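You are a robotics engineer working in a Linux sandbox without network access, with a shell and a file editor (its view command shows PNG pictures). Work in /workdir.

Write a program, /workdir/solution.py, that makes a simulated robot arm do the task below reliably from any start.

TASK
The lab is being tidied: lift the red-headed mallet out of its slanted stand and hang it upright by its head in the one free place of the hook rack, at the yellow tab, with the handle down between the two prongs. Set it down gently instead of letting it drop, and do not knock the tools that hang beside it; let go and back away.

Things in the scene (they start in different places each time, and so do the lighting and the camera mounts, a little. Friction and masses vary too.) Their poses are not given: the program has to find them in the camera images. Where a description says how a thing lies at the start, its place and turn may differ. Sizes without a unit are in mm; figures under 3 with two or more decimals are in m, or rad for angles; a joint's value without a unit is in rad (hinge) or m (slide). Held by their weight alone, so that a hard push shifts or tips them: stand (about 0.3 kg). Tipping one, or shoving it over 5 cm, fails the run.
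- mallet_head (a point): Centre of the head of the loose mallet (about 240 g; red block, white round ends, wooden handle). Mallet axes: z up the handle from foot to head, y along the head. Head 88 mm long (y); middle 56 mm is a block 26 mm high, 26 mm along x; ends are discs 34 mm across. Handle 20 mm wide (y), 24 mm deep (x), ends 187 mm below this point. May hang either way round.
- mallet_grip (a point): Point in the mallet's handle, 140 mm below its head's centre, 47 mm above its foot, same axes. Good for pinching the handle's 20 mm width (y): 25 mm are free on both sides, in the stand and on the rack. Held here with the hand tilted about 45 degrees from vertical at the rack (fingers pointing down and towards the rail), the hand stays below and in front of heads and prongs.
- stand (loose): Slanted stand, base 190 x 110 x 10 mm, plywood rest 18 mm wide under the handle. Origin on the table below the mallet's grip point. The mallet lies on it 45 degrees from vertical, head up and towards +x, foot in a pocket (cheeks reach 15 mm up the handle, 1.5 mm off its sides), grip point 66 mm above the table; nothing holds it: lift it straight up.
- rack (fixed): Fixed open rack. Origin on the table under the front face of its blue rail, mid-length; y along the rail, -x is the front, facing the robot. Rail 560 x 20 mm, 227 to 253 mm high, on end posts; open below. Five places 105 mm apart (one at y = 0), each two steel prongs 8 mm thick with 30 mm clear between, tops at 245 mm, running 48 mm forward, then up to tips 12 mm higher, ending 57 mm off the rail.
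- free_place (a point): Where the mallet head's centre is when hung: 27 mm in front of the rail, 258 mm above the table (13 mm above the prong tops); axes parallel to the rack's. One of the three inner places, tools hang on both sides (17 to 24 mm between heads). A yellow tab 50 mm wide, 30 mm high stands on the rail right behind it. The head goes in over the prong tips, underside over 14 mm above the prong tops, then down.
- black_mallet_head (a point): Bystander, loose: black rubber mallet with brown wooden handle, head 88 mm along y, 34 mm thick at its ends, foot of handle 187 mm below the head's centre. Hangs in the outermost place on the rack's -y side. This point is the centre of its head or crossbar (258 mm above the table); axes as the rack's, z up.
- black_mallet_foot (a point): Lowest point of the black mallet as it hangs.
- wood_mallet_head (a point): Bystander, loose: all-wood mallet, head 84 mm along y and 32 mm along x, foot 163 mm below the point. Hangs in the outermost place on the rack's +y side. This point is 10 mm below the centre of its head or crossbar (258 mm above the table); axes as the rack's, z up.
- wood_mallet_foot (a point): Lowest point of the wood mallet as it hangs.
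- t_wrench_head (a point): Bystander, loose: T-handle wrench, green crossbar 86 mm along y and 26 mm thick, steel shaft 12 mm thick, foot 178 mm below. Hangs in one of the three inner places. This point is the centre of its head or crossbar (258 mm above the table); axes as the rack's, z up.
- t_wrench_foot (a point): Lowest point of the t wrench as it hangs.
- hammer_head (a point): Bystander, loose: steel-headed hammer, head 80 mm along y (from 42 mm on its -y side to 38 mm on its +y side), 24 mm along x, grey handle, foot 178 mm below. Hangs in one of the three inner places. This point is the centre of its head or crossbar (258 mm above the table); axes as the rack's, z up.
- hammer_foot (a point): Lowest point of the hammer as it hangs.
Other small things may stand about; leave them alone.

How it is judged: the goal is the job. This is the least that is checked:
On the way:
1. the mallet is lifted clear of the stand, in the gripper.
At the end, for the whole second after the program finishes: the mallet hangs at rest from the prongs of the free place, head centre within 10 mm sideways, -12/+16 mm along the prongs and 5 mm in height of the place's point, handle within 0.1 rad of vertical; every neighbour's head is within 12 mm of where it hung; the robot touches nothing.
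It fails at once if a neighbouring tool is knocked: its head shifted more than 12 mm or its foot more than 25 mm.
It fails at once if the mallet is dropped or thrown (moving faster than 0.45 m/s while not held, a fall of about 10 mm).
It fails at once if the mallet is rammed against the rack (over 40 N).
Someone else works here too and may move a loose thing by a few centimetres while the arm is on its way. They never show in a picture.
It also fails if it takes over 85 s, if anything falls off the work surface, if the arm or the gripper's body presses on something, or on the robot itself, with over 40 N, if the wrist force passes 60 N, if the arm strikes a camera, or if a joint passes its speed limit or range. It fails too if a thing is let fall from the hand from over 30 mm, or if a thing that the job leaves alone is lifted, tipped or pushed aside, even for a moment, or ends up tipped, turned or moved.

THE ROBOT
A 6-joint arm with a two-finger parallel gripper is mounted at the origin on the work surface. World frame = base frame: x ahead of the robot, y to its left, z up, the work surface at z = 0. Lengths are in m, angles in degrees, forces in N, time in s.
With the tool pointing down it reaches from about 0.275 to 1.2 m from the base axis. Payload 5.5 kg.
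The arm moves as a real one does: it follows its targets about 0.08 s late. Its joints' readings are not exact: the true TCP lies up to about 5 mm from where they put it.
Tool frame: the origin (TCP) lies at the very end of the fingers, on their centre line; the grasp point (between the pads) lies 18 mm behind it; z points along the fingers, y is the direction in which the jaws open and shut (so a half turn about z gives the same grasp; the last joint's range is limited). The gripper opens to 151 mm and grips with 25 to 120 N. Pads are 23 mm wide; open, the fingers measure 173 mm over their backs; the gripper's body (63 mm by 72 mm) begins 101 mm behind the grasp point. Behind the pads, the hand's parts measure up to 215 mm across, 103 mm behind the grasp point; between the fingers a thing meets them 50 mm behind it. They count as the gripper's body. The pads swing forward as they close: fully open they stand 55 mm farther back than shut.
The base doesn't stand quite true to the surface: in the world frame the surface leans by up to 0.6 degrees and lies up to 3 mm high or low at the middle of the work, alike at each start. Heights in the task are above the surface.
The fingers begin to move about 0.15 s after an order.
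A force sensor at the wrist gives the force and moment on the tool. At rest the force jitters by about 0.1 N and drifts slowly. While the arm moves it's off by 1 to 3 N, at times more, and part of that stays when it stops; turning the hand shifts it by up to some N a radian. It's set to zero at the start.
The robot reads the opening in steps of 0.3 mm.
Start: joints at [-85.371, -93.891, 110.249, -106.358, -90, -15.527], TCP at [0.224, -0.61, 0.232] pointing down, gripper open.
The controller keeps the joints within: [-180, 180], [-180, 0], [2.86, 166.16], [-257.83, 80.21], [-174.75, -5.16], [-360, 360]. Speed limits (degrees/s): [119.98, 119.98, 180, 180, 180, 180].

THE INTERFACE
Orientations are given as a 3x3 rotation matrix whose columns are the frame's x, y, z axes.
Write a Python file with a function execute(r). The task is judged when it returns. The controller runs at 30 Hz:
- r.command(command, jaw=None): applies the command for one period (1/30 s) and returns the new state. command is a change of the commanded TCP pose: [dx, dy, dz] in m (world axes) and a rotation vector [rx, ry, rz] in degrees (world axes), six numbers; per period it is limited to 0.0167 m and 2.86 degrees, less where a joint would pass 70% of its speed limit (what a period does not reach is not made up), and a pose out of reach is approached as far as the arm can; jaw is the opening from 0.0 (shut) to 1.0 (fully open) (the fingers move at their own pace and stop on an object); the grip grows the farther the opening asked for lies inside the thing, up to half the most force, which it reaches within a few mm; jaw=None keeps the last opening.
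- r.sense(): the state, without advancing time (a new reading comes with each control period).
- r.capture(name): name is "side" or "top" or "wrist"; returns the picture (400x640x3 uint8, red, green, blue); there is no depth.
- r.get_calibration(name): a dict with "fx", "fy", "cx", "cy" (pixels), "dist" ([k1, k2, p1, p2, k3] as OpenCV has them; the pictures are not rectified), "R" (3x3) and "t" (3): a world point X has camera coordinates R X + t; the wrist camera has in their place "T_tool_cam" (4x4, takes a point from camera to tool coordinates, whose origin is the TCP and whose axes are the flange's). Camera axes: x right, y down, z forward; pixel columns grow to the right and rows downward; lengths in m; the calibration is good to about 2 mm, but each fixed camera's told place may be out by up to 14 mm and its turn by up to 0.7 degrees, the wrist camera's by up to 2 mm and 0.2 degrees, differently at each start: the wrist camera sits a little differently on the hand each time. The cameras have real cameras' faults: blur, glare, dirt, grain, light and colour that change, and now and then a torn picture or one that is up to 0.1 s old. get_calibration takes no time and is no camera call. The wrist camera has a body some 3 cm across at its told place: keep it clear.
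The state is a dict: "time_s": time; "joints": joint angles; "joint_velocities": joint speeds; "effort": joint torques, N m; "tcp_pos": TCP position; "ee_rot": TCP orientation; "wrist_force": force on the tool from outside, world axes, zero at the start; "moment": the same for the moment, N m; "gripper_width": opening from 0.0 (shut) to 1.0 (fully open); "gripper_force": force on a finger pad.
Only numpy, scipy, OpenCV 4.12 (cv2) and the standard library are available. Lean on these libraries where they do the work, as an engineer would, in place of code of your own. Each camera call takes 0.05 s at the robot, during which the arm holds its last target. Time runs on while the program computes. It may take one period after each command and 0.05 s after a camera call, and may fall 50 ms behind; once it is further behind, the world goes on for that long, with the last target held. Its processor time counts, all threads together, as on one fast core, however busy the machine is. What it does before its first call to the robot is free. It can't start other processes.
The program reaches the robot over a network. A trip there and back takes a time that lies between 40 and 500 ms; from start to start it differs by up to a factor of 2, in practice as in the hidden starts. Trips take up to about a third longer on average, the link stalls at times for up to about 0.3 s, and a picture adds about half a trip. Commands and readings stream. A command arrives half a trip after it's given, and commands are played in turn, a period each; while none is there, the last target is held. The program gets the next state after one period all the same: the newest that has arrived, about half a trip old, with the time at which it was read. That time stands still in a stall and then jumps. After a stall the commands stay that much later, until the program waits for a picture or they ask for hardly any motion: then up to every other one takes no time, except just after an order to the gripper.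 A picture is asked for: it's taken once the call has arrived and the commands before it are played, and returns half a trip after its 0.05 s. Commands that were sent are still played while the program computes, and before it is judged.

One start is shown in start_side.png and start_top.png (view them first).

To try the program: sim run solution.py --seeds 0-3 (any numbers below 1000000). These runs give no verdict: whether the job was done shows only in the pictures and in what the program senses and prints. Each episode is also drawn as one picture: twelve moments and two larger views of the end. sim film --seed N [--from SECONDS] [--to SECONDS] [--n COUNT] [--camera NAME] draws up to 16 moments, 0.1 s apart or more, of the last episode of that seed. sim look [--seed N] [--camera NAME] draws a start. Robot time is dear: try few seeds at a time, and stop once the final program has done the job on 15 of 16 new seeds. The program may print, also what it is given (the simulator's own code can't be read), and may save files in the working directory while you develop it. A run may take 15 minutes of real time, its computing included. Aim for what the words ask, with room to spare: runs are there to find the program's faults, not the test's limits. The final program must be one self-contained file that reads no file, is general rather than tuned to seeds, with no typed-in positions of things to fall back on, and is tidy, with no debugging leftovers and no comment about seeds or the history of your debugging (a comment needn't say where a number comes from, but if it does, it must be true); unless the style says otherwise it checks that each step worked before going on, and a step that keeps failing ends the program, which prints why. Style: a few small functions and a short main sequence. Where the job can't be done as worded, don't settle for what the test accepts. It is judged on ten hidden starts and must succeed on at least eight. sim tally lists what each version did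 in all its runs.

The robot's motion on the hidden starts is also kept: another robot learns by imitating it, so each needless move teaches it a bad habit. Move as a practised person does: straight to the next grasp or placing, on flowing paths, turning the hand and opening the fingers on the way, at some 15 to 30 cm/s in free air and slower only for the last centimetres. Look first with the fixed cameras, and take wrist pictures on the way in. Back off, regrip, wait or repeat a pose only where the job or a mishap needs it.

View /workdir/start_side.png

View /workdir/start_top.png

```bash
cd /workdir; ls -la; sim --help; nproc; python3 -c "import matplotlib; print(1)"
```

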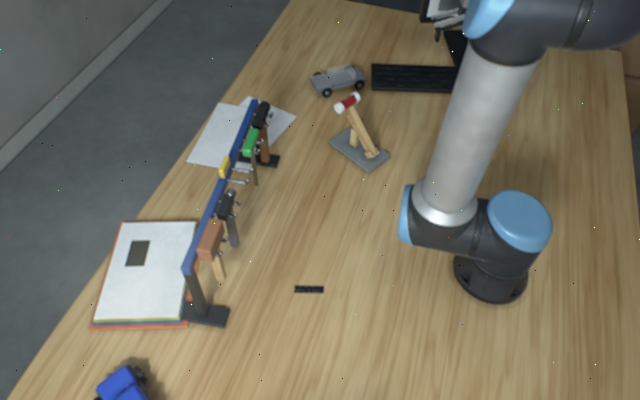

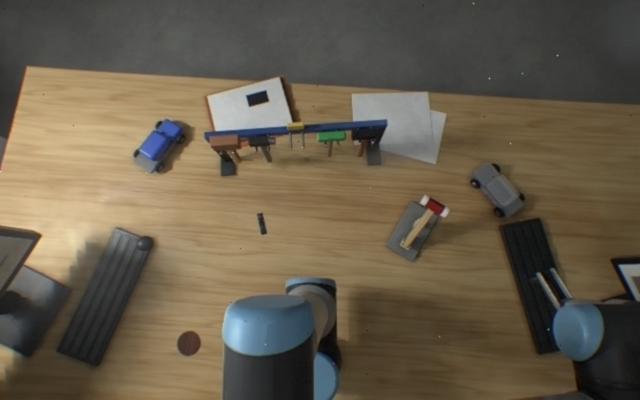

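```text
total 532
drwxr-xr-x  3 agent agent   4096 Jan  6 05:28 .
drwxr-xr-x 23 root  root    4096 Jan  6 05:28 ..
drwxr-xr-x  2 agent agent   4096 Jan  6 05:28 pics
-rw-r--r--  1 agent agent 250099 Jan  1  1970 start_side.png
-rw-r--r--  1 agent agent 274462 Jan  1  1970 start_top.png
usage: sim [-h] {run,look,film,tally} ...

positional arguments:
  {run,look,film,tally}

options:
  -h, --help            show this help message and exit
4
Traceback (most recent call last):
  File "<string>", line 1, in <module>
    import matplotlib; print(1)
    ^^^^^^^^^^^^^^^^^
ModuleNotFoundError: No module named 'matplotlib'
```

```bash
cd /workdir; for c in run look film tally; do sim $c --help; done; ls pics; for s in 0 1 2 3 4 5; do sim look --seed $s; done; ls pics
```

```text
usage: sim run [-h] [--seeds SEEDS] [--film] program

positional arguments:
  program

options:
  -h, --help     show this help message and exit
  --seeds SEEDS
  --film
usage: sim look [-h] [--seed SEED] [--camera CAMERA]

options:
  -h, --help       show this help message and exit
  --seed SEED
  --camera CAMERA
usage: sim film [-h] [--seed SEED] [--from START] [--to STOP] [--n N]
                [--camera CAMERA]

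options:
  -h, --help       show this help message and exit
  --seed SEED
  --from START
  --to STOP
  --n N
  --camera CAMERA
usage: sim tally [-h] [program]

positional arguments:
  program

options:
  -h, --help  show this help message and exit
picture: /workdir/pics/look_1.png
picture: /workdir/pics/look_2.png
picture: /workdir/pics/look_3.png
picture: /workdir/pics/look_4.png
picture: /workdir/pics/look_5.png
picture: /workdir/pics/look_6.png
look_1.png
look_2.png
look_3.png
look_4.png
look_5.png
look_6.png
```

View /workdir/pics/look_1.png

```bash
cd /workdir; mkdir -p d; cat > probe.py <<'E'
import numpy as np, cv2, pickle, time
def execute(r):
    s=r.sense(); 
    out={'s':s}
    for n in ('top','side','wrist'):
        out[n]=r.capture(n); out['c'+n]=r.get_calibration(n)
        print(n, r.sense()['time_s'])
    out['top2']=r.capture('top');out['side2']=r.capture('side')
    print(s); print(out['ctop'],out['cside'],out['cwrist'])
    pickle.dump(out,open('d/p_%d.pkl'%(time.time()*1000),'wb'))
E
sim run probe.py --seeds 0-1; ls d
```

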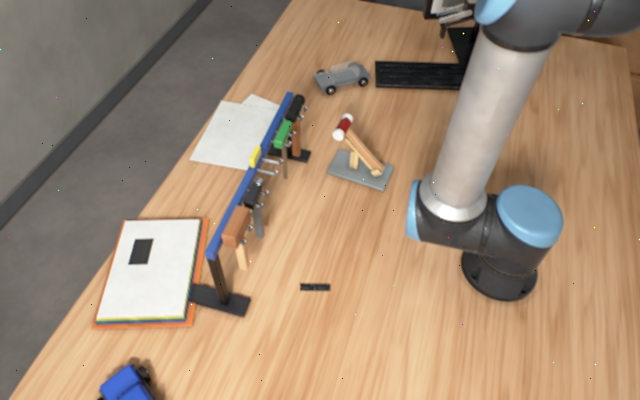

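```text
seed 0: ran (3.02 s)
  peaks (forces smoothed over 0.04 s; joint_speed as a share of its limit): {'wrist_N': 0.04, 'joint_speed': 0.0}
  printed:
    top 0.2333
    side 0.5417
    wrist 0.9
    {'time_s': 0.0, 'joints': array([ -85.3707833 ,  -93.89061522,  110.24866199, -106.35813416,
            -90.00013829,  -15.52734635]), 'joint_velocities': array([ 0.07585746, -0.02595023, -0.10230954, -0.05259587, -0.0639204 ,
           -0.00028905]), 'effort': array([ 3.09877962e-01, -4.11594928e+01, -4.71390857e+01, -4.52263507e+00,
            1.41786487e-02,  1.49465088e-03]), 'tcp_pos': array([ 0.22397783, -0.61020755,  0.23200963]), 'ee_rot': array([[ 3.44586612e-01, -9.38754530e-01, -2.28268557e-06],
           [-9.38754530e-01, -3.44586612e-01, -1.71509425e-06],
           [ 8.23469610e-07,  2.73387994e-06, -1.00000000e+00]]), 'wrist_force': array([0., 0., 0.]), 'moment': array([-3.32794513e-05, -4.68252512e-04,  2.83250814e-04]), 'gripper_force': 0.0, 'gripper_width': 0.9995888594164458}
    {'fx': 365.2888888888889, 'fy': 365.2888888888889, 'cx': 319.5, 'cy': 199.5, 'dist': array([-0.05,  0.06,  0.  ,  0.  ,  0.  ]), 'R': array([[-0.03131687, -0.99949699,  0.00500227],
           [-0.97840157,  0.02963203, -0.20457836],
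           [ 0.20432723, -0.01130098, -0.97883741]]), 't': array([0.00471318, 0.54369491, 1.20186087])} {'fx': 473.9, 'fy': 473.9, 'cx': 315.3, 'cy': 176.3, 'dist': array([ 0.16, -0.22,  0.  ,  0.  ,  0.  ]), 'R': array([[-0.94656488, -0.32186122,  0.02050089],
           [-0.25811325,  0.71790799, -0.64651811],
           [ 0.19337135, -0.61726289, -0.76262314]]), 't': array([0.48064657, 0.23745304, 1.29340953])} {'fx': 196.98666666666668, 'fy': 196.5533333333333, 'cx': 323.12, 'cy': 203.26666666666665, 'dist': array([0., 0., 0., 0., 0.]), 'T_tool_cam': array([[-7.90126406e-04, -9.53039328e-01, -3.02845529e-01,
             8.12805702e-02],
           [ 9.99999420e-01, -5.31241045e-04, -9.37218191e-04,
            -1.52614516e-02],
           [ 7.32321821e-04, -3.02846093e-01,  9.53039195e-01,
            -2.22528412e-01],
           [ 0.00000000e+00,  0.00000000e+00,  0.00000000e+00,
             1.00000000e+00]])}
seed 1: ran (3.03 s)
  peaks (forces smoothed over 0.04 s; joint_speed as a share of its limit): {'wrist_N': 0.04, 'joint_speed': 0.0}
  printed:
    top 0.2417
    side 0.55
    wrist 0.9167
    {'time_s': 0.0, 'joints': array([ -85.37070117,  -93.89053994,  110.24854745, -106.35821592,
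            -90.00011509,  -15.5271291 ]), 'joint_velocities': array([ 0.00643413,  0.02298838, -0.08750274, -0.0149919 ,  0.12926306,
            0.08730725]), 'effort': array([ 3.10713865e-01, -4.11645475e+01, -4.71371779e+01, -4.52206262e+00,
            1.84382249e-02,  3.54238490e-03]), 'tcp_pos': array([ 0.223979  , -0.61020897,  0.23201031]), 'ee_rot': array([[ 3.44584398e-01, -9.38755342e-01, -1.70857032e-06],
           [-9.38755342e-01, -3.44584398e-01, -3.78785063e-06],
           [ 2.96711834e-06,  2.90916374e-06, -1.00000000e+00]]), 'wrist_force': array([0., 0., 0.]), 'moment': array([0.00542731, 0.003618  , 0.00204507]), 'gripper_force': 0.0, 'gripper_width': 0.9995888594164458}
    {'fx': 365.2888888888889, 'fy': 365.2888888888889, 'cx': 319.5, 'cy': 199.5, 'dist': array([-0.05,  0.06,  0.  ,  0.  ,  0.  ]), 'R': array([[-0.03990715, -0.9991792 , -0.00695241],
           [-0.97626835,  0.04047243, -0.21274891],
           [ 0.21285567, -0.00170278, -0.97708217]]), 't': array([0.03527115, 0.5293895 , 1.21726648])} {'fx': 473.9, 'fy': 473.9, 'cx': 315.3, 'cy': 176.3, 'dist': array([ 0.16, -0.22,  0.  ,  0.  ,  0.  ]), 'R': array([[-0.95864386, -0.28449831, -0.00791663],
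           [-0.21212975,  0.73278257, -0.64655291],
           [ 0.18974438, -0.61813462, -0.76282807]]), 't': array([0.4905329 , 0.21346672, 1.31539598])} {'fx': 196.98666666666668, 'fy': 196.5533333333333, 'cx': 323.12, 'cy': 203.26666666666665, 'dist': array([0., 0., 0., 0., 0.]), 'T_tool_cam': array([[-7.90126406e-04, -9.53039328e-01, -3.02845529e-01,
             8.12807182e-02],
           [ 9.99999420e-01, -5.31241045e-04, -9.37218191e-04,
            -1.52628368e-02],
           [ 7.32321821e-04, -3.02846093e-01,  9.53039195e-01,
            -2.22528522e-01],
           [ 0.00000000e+00,  0.00000000e+00,  0.00000000e+00,
             1.00000000e+00]])}
2 run
p_1799213383694.pkl
p_1799213383701.pkl
```

```bash
cd /workdir; for s in 0 1 2 3 4 5 6 7 8 9 10 11; do sim look --seed $s --camera top; done >/dev/null; for s in 6 7 8 9 10 11; do sim look --seed $s; done > /dev/null; ls pics; python3 -c "
import cv2,numpy as np,pickle,glob
t=[cv2.imread('pics/look_%d.png'%i)[40:300,140:540] for i in range(7,19)]
cv2.imwrite('d/m.png',np.vstack([np.hstack(t[i:i+4]) for i in (0,4,8)]))
t=[cv2.imread('pics/look_%d.png'%i)[40:360,100:500] for i in list(range(1,7))+list(range(19,25))]
cv2.imwrite('d/m2.png',np.vstack([np.hstack(t[i:i+4]) for i in (0,4,8)]))
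p=pickle.load(open(sorted(glob.glob('d/p_*'))[0],'rb'));cv2.imwrite('d/w.png',p['wrist'][...,::-1])
"
```

View /workdir/d/m.png

View /workdir/d/m2.png

View /workdir/d/w.png

```text
look_1.png
look_10.png
look_11.png
look_12.png
look_13.png
look_14.png
look_15.png
look_16.png
look_17.png
look_18.png
look_19.png
look_2.png
look_20.png
look_21.png
look_22.png
look_23.png
look_24.png
look_3.png
look_4.png
look_5.png
look_6.png
look_7.png
look_8.png
look_9.png
```

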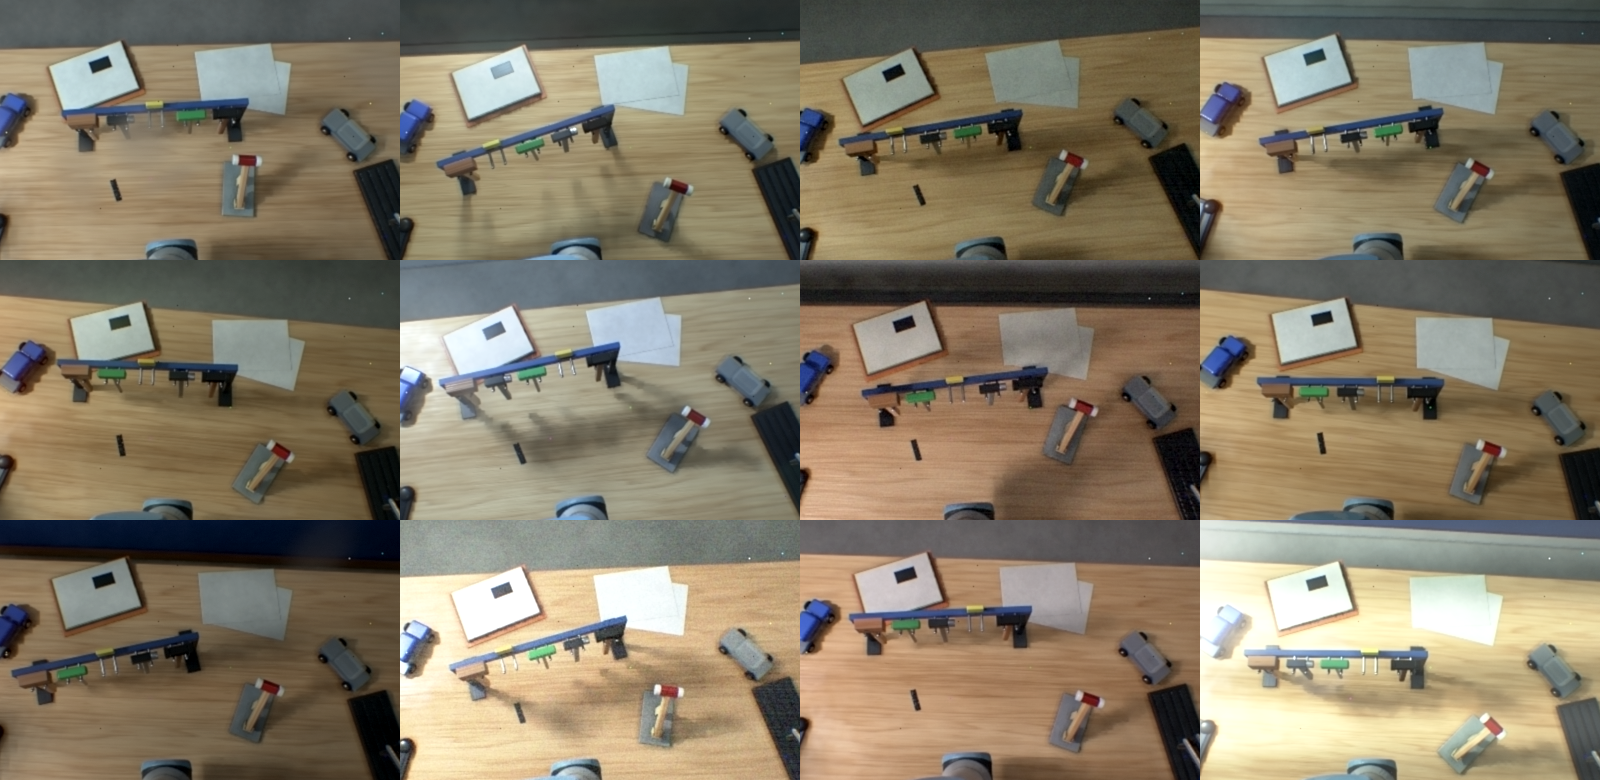

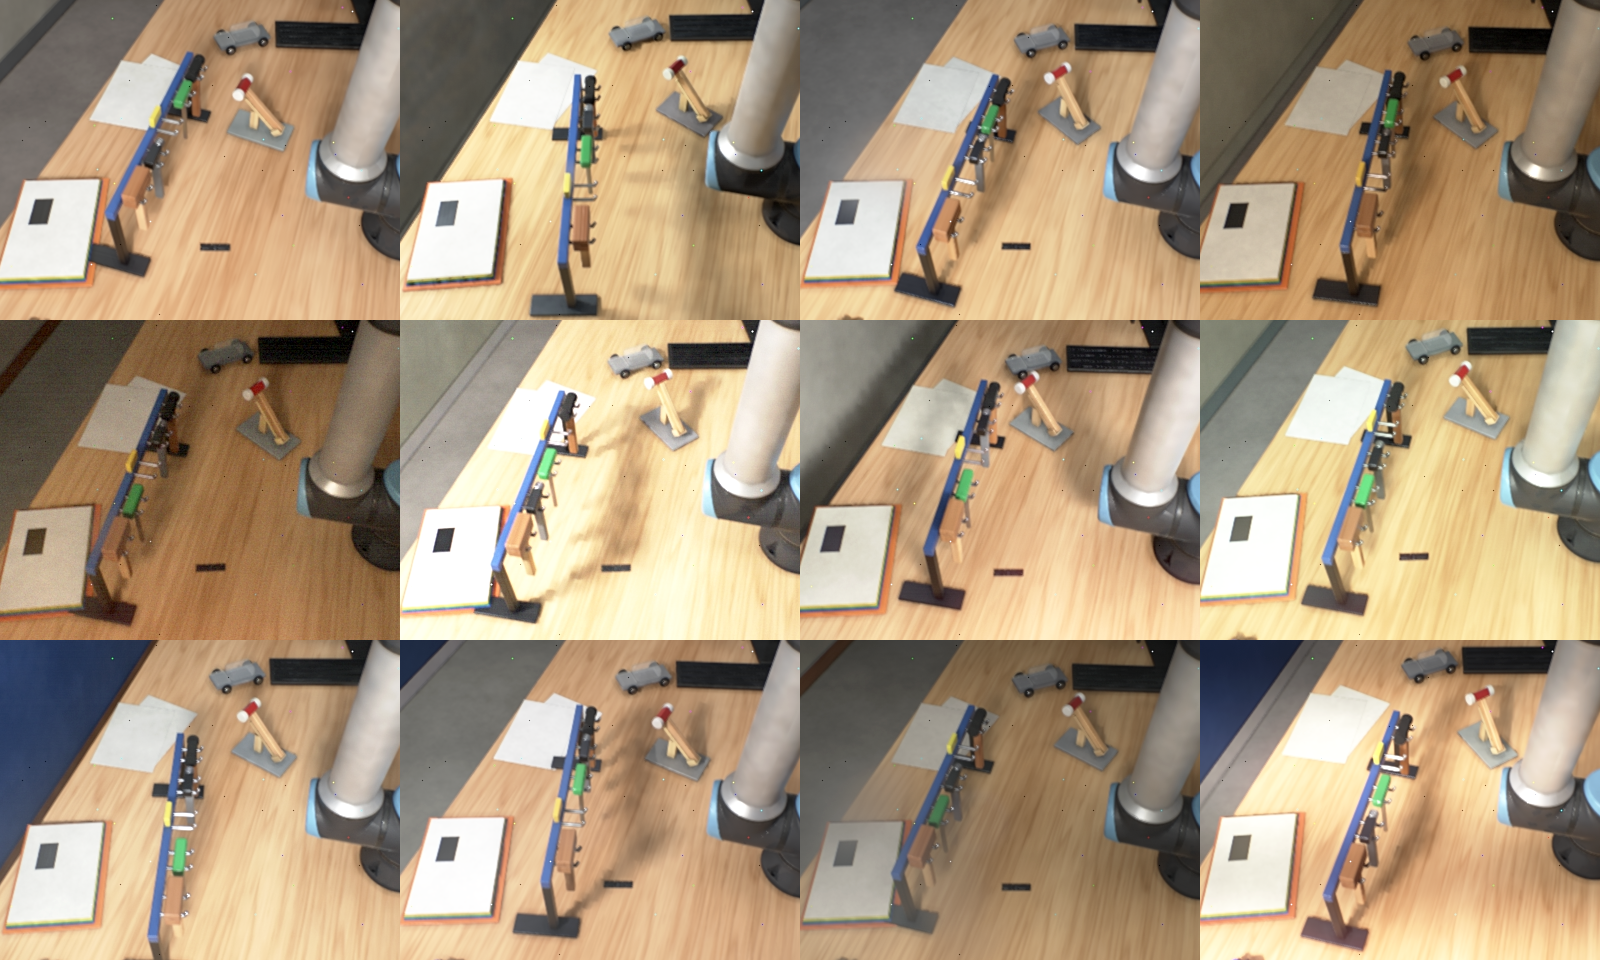

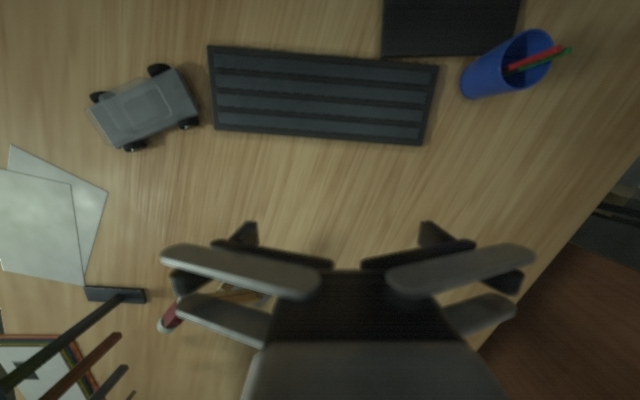

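```bash
cd /workdir; cat > t1.py <<'E'
import cv2,numpy as np
def cues(im):
    f=cv2.medianBlur(im,3).astype(np.float32)
    r,g,b=f[...,0],f[...,1],f[...,2]; s=r+g+b+40
    return np.dstack([(r-g-np.abs(g-b))/s,(np.minimum(r,g)-b-np.abs(r-g))/s,(b-np.maximum(r,g)*.5-r*.5)/s])
t=[]
for i in range(7,19):
    im=cv2.imread('pics/look_%d.png'%i)[...,::-1].copy()
    t.append(np.clip(cues(im)*800,0,255).astype(np.uint8)[40:300,140:540,::-1])
cv2.imwrite('d/m.png',np.vstack([np.hstack(t[i:i+4]) for i in (0,4,8)]))
E
python3 t1.py
```

View /workdir/d/m.png

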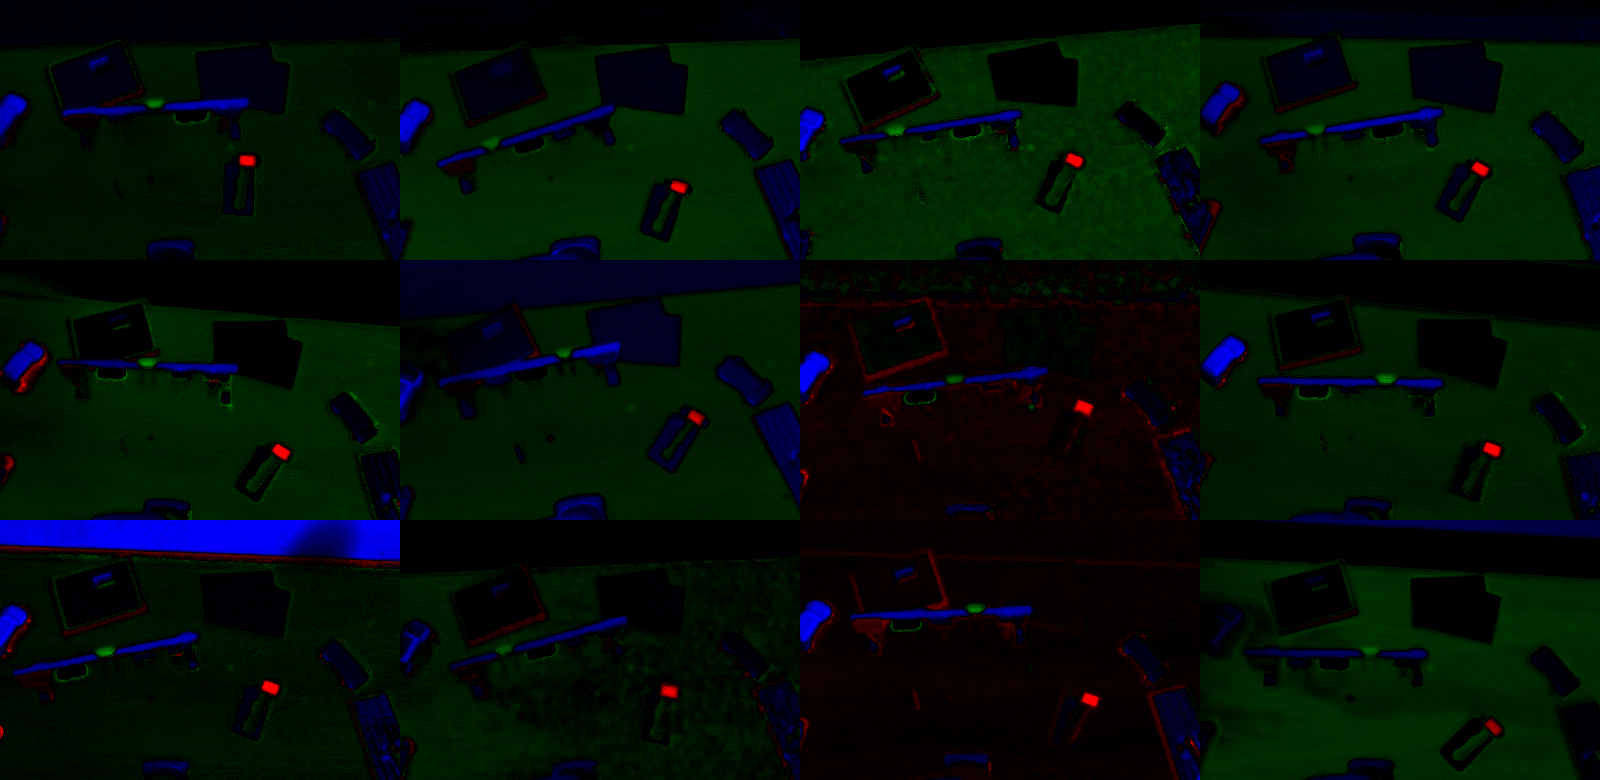

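```bash
cd /workdir; cat > base.py <<'E'
import cv2
import numpy as np
from scipy.interpolate import BPoly
from scipy.signal.windows import tukey
from scipy.spatial.transform import Rotation
cv2.setNumThreads(1)
RATE=30
def frame(pos=(0,0,0), yaw=0., pitch=0.):
    T=np.eye(4); T[:3,:3]=Rotation.from_euler('ZY',[yaw,pitch]).as_matrix(); T[:3,3]=pos; return T
def apply(T,p): return np.asarray(p)@T[:3,:3].T+T[:3,3]
def tool_pose(s):
    T=np.eye(4); T[:3,:3]=s['ee_rot']; T[:3,3]=s['tcp_pos']; return T
class View:
    def __init__(self,image,cal,tool=None):
        self.K=np.array([[cal['fx'],0,cal['cx']],[0,cal['fy'],cal['cy']],[0,0,1]])
        if 'R' in cal:
            image=cv2.undistort(image,self.K,np.asarray(cal['dist']))
            self.P=self.K@np.c_[cal['R'],cal['t']]
        else: self.P=self.K@np.linalg.inv(tool@cal['T_tool_cam'])[:3]
        self.rgb=cv2.medianBlur(image,3).astype(np.float32)
        r,g,b=cv2.split(self.rgb); s=r+g+b+40
        self.red=(r-g-np.abs(g-b))/s; self.blue=(b-(np.maximum(r,g)+r)/2)/s; self.yellow=(np.minimum(r,g)-b-np.abs(r-g))/s
    def project(self,p):
        q=np.asarray(p)@self.P[:,:3].T+self.P[:,3]; return q[...,:2]/q[...,2:]
    def plan(self,cue,plane,n,cell):
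        A=np.array([[cell,0,-cell*(n-1)/2],[0,cell,-cell*(n-1)/2],[0,0,0],[0,0,1]])
        return cv2.warpPerspective(cue,self.P@plane@A,(n,n),flags=cv2.INTER_LINEAR|cv2.WARP_INVERSE_MAP), plane@A
def peak(score):
    _,v,_,at=cv2.minMaxLoc(score); return v,at
def rough_mallet(top,side):
    plane=frame((.55,0,.168))
    red,G=top.plan(top.red,plane,351,.004)
    red2,_=side.plan(side.red,plane,351,.004)
    sc=np.minimum(cv2.blur(red,(7,7)),cv2.dilate(cv2.blur(red2,(5,5)),np.ones((25,25))))*cv2.blur(red,(7,7)).clip(0)
    v,at=peak(sc)
    patch=cv2.getRectSubPix(red,(25,25),at)
    m=cv2.moments((patch-.4*patch.max()).clip(0))
    c=G@[at[0]-12+m['m10']/m['m00'],at[1]-12+m['m01']/m['m00'],1]
    yaw=.5*np.arctan2(-2*m['mu11'],m['mu02']-m['mu20'])
    return frame((c[0],c[1],.165),yaw,np.pi/4),v
def rough_place(top):
    best=[]
    for yaw in np.radians(np.arange(-40,41,1.5)):
        blue,G=top.plan(top.blue,frame((.65,0,.25),yaw),201,.006)
        bar=cv2.blur(blue,(3,93))
        v,at=peak(bar-np.maximum(np.roll(bar,5,1),np.roll(bar,-5,1)))
        best.append((v,yaw,(G@[*at,1])[:3]))
    v,yaw,c=max(best,key=lambda b:b[0])
    tab,G=top.plan(top.yellow-top.blue,frame((c[0],c[1],.265),yaw),101,.003)
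    v2,at=peak(cv2.blur(tab,(5,15))[:,48:53])
    c=G@[50,at[1],1]
    return frame((c[0],c[1],.258),yaw)@frame((-.042,0,0)),v,v2
class Arm:
    def __init__(self,r):
        self.r=r; self.state=r.sense(); self.pose=tool_pose(self.state); self.log=[]
    def step(self,T,jaw=None):
        turn=Rotation.from_matrix(T[:3,:3]@self.pose[:3,:3].T).as_rotvec(degrees=True)
        self.state=self.r.command(np.r_[T[:3,3]-self.pose[:3,3],turn],jaw); self.pose=T.copy(); self.log.append((T.copy(),self.state))
    def hold(self,t,jaw=None):
        for _ in range(round(t*RATE)): self.step(self.pose,jaw)
    def move(self,goal,via=(),speed=.25,jaw=None,ramp=.45):
        start=self.pose
        u=np.linspace(0,1,200)
        path=BPoly(np.array([start[:3,3],*via,goal[:3,3]])[:,None],[0,1])(u)
        s=np.r_[0,np.linalg.norm(np.diff(path,axis=0),axis=1).cumsum()]
        turn=Rotation.from_matrix(goal[:3,:3]@start[:3,:3].T).as_rotvec()
        T=max(s[-1]/speed,np.linalg.norm(turn)/np.radians(55),ramp)+ramp
        w=tukey(int(T*RATE)+2,2*ramp/T)[1:-1]
        for f in w.cumsum()/w.sum():
            P=np.eye(4); P[:3,3]=[np.interp(f*s[-1],s,c) for c in path.T]
            P[:3,:3]=Rotation.from_rotvec(turn*f).as_matrix()@start[:3,:3]
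            self.step(P,jaw)
DOWN=np.diag([1.,-1,-1,1])
E
cat > t2.py <<'E'
from base import *
import pickle,glob,time
ps=[pickle.load(open(f,'rb')) for f in sorted(glob.glob('d/p_*'))];p=ps[0]
t=[]
for i,j in zip(range(7,19),list(range(1,7))+list(range(19,25))):
    im=cv2.imread('pics/look_%d.png'%i); t0=time.time()
    top=View(im[...,::-1].copy(),p['ctop']); side=View(cv2.imread('pics/look_%d.png'%j)[...,::-1].copy(),p['cside'])
    M,v=rough_mallet(top,side); R,a,b=rough_place(top)
    print(M[:3,3].round(3),v,R[:3,3].round(3),a,b,time.time()-t0)
    o=top.rgb[...,::-1].astype(np.uint8).copy()
    for T,pts in((M,[(0,0,0),(0,0,-.187)]),(R,[(0,-.1,0),(0,.1,0)]),(R,[(0,0,0),(.027,0,0)])):
        q=top.project(apply(T,pts)).round().astype(int); cv2.line(o,tuple(q[0]),tuple(q[1]),(255,0,255))
    t.append(o[40:300,140:540])
cv2.imwrite('d/m.png',np.vstack([np.hstack(t[i:i+4]) for i in (0,4,8)]))
E
python3 t2.py
```

View /workdir/d/m.png

```text
[ 0.495 -0.199  0.165] 0.10118167847394943 [0.613 0.084 0.258] 0.20589745044708252 0.2658338248729706 0.04493141174316406
[ 0.405 -0.291  0.165] 0.08797499537467957 [0.497 0.26  0.258] 0.16600607335567474 0.1953403651714325 0.040718793869018555
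[ 0.493 -0.287  0.165] 0.11941123008728027 [0.543 0.253 0.258] 0.20236317813396454 0.3134850561618805 0.037087202072143555
[ 0.464 -0.302  0.165] 0.09626501798629761 [0.538 0.193 0.258] 0.19455860555171967 0.2423618733882904 0.03499150276184082
[ 0.392 -0.298  0.165] 0.09350961446762085 [0.621 0.107 0.258] 0.1870265007019043 0.31864073872566223 0.035959482192993164
[ 0.499 -0.355  0.165] 0.04626056179404259 [0.643 0.044 0.258] 0.14689648151397705 0.1740482896566391 0.03571200370788574
[ 0.536 -0.322  0.165] 0.11642083525657654 [0.565 0.08  0.258] 0.20856761932373047 0.27645057439804077 0.035978078842163086
[ 0.398 -0.333  0.165] 0.0768287256360054 [ 0.559 -0.006  0.258] 0.21569466590881348 0.3002985715866089 0.03620290756225586
[ 0.47  -0.272  0.165] 0.14271879196166992 [0.533 0.224 0.258] 0.21057045459747314 0.29295843839645386 0.03571176528930664
[ 0.457 -0.267  0.165] 0.07896166294813156 [0.539 0.223 0.258] 0.1426008939743042 0.18530069291591644 0.03477001190185547
[ 0.429 -0.331  0.165] 0.11792502552270889 [0.662 0.018 0.258] 0.21226796507835388 0.2781248986721039 0.03518962860107422
[ 0.342 -0.332  0.165] 0.02672043815255165 [0.527 0.042 0.258] 0.11834025382995605 0.207835853099823 0.03546261787414551
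```

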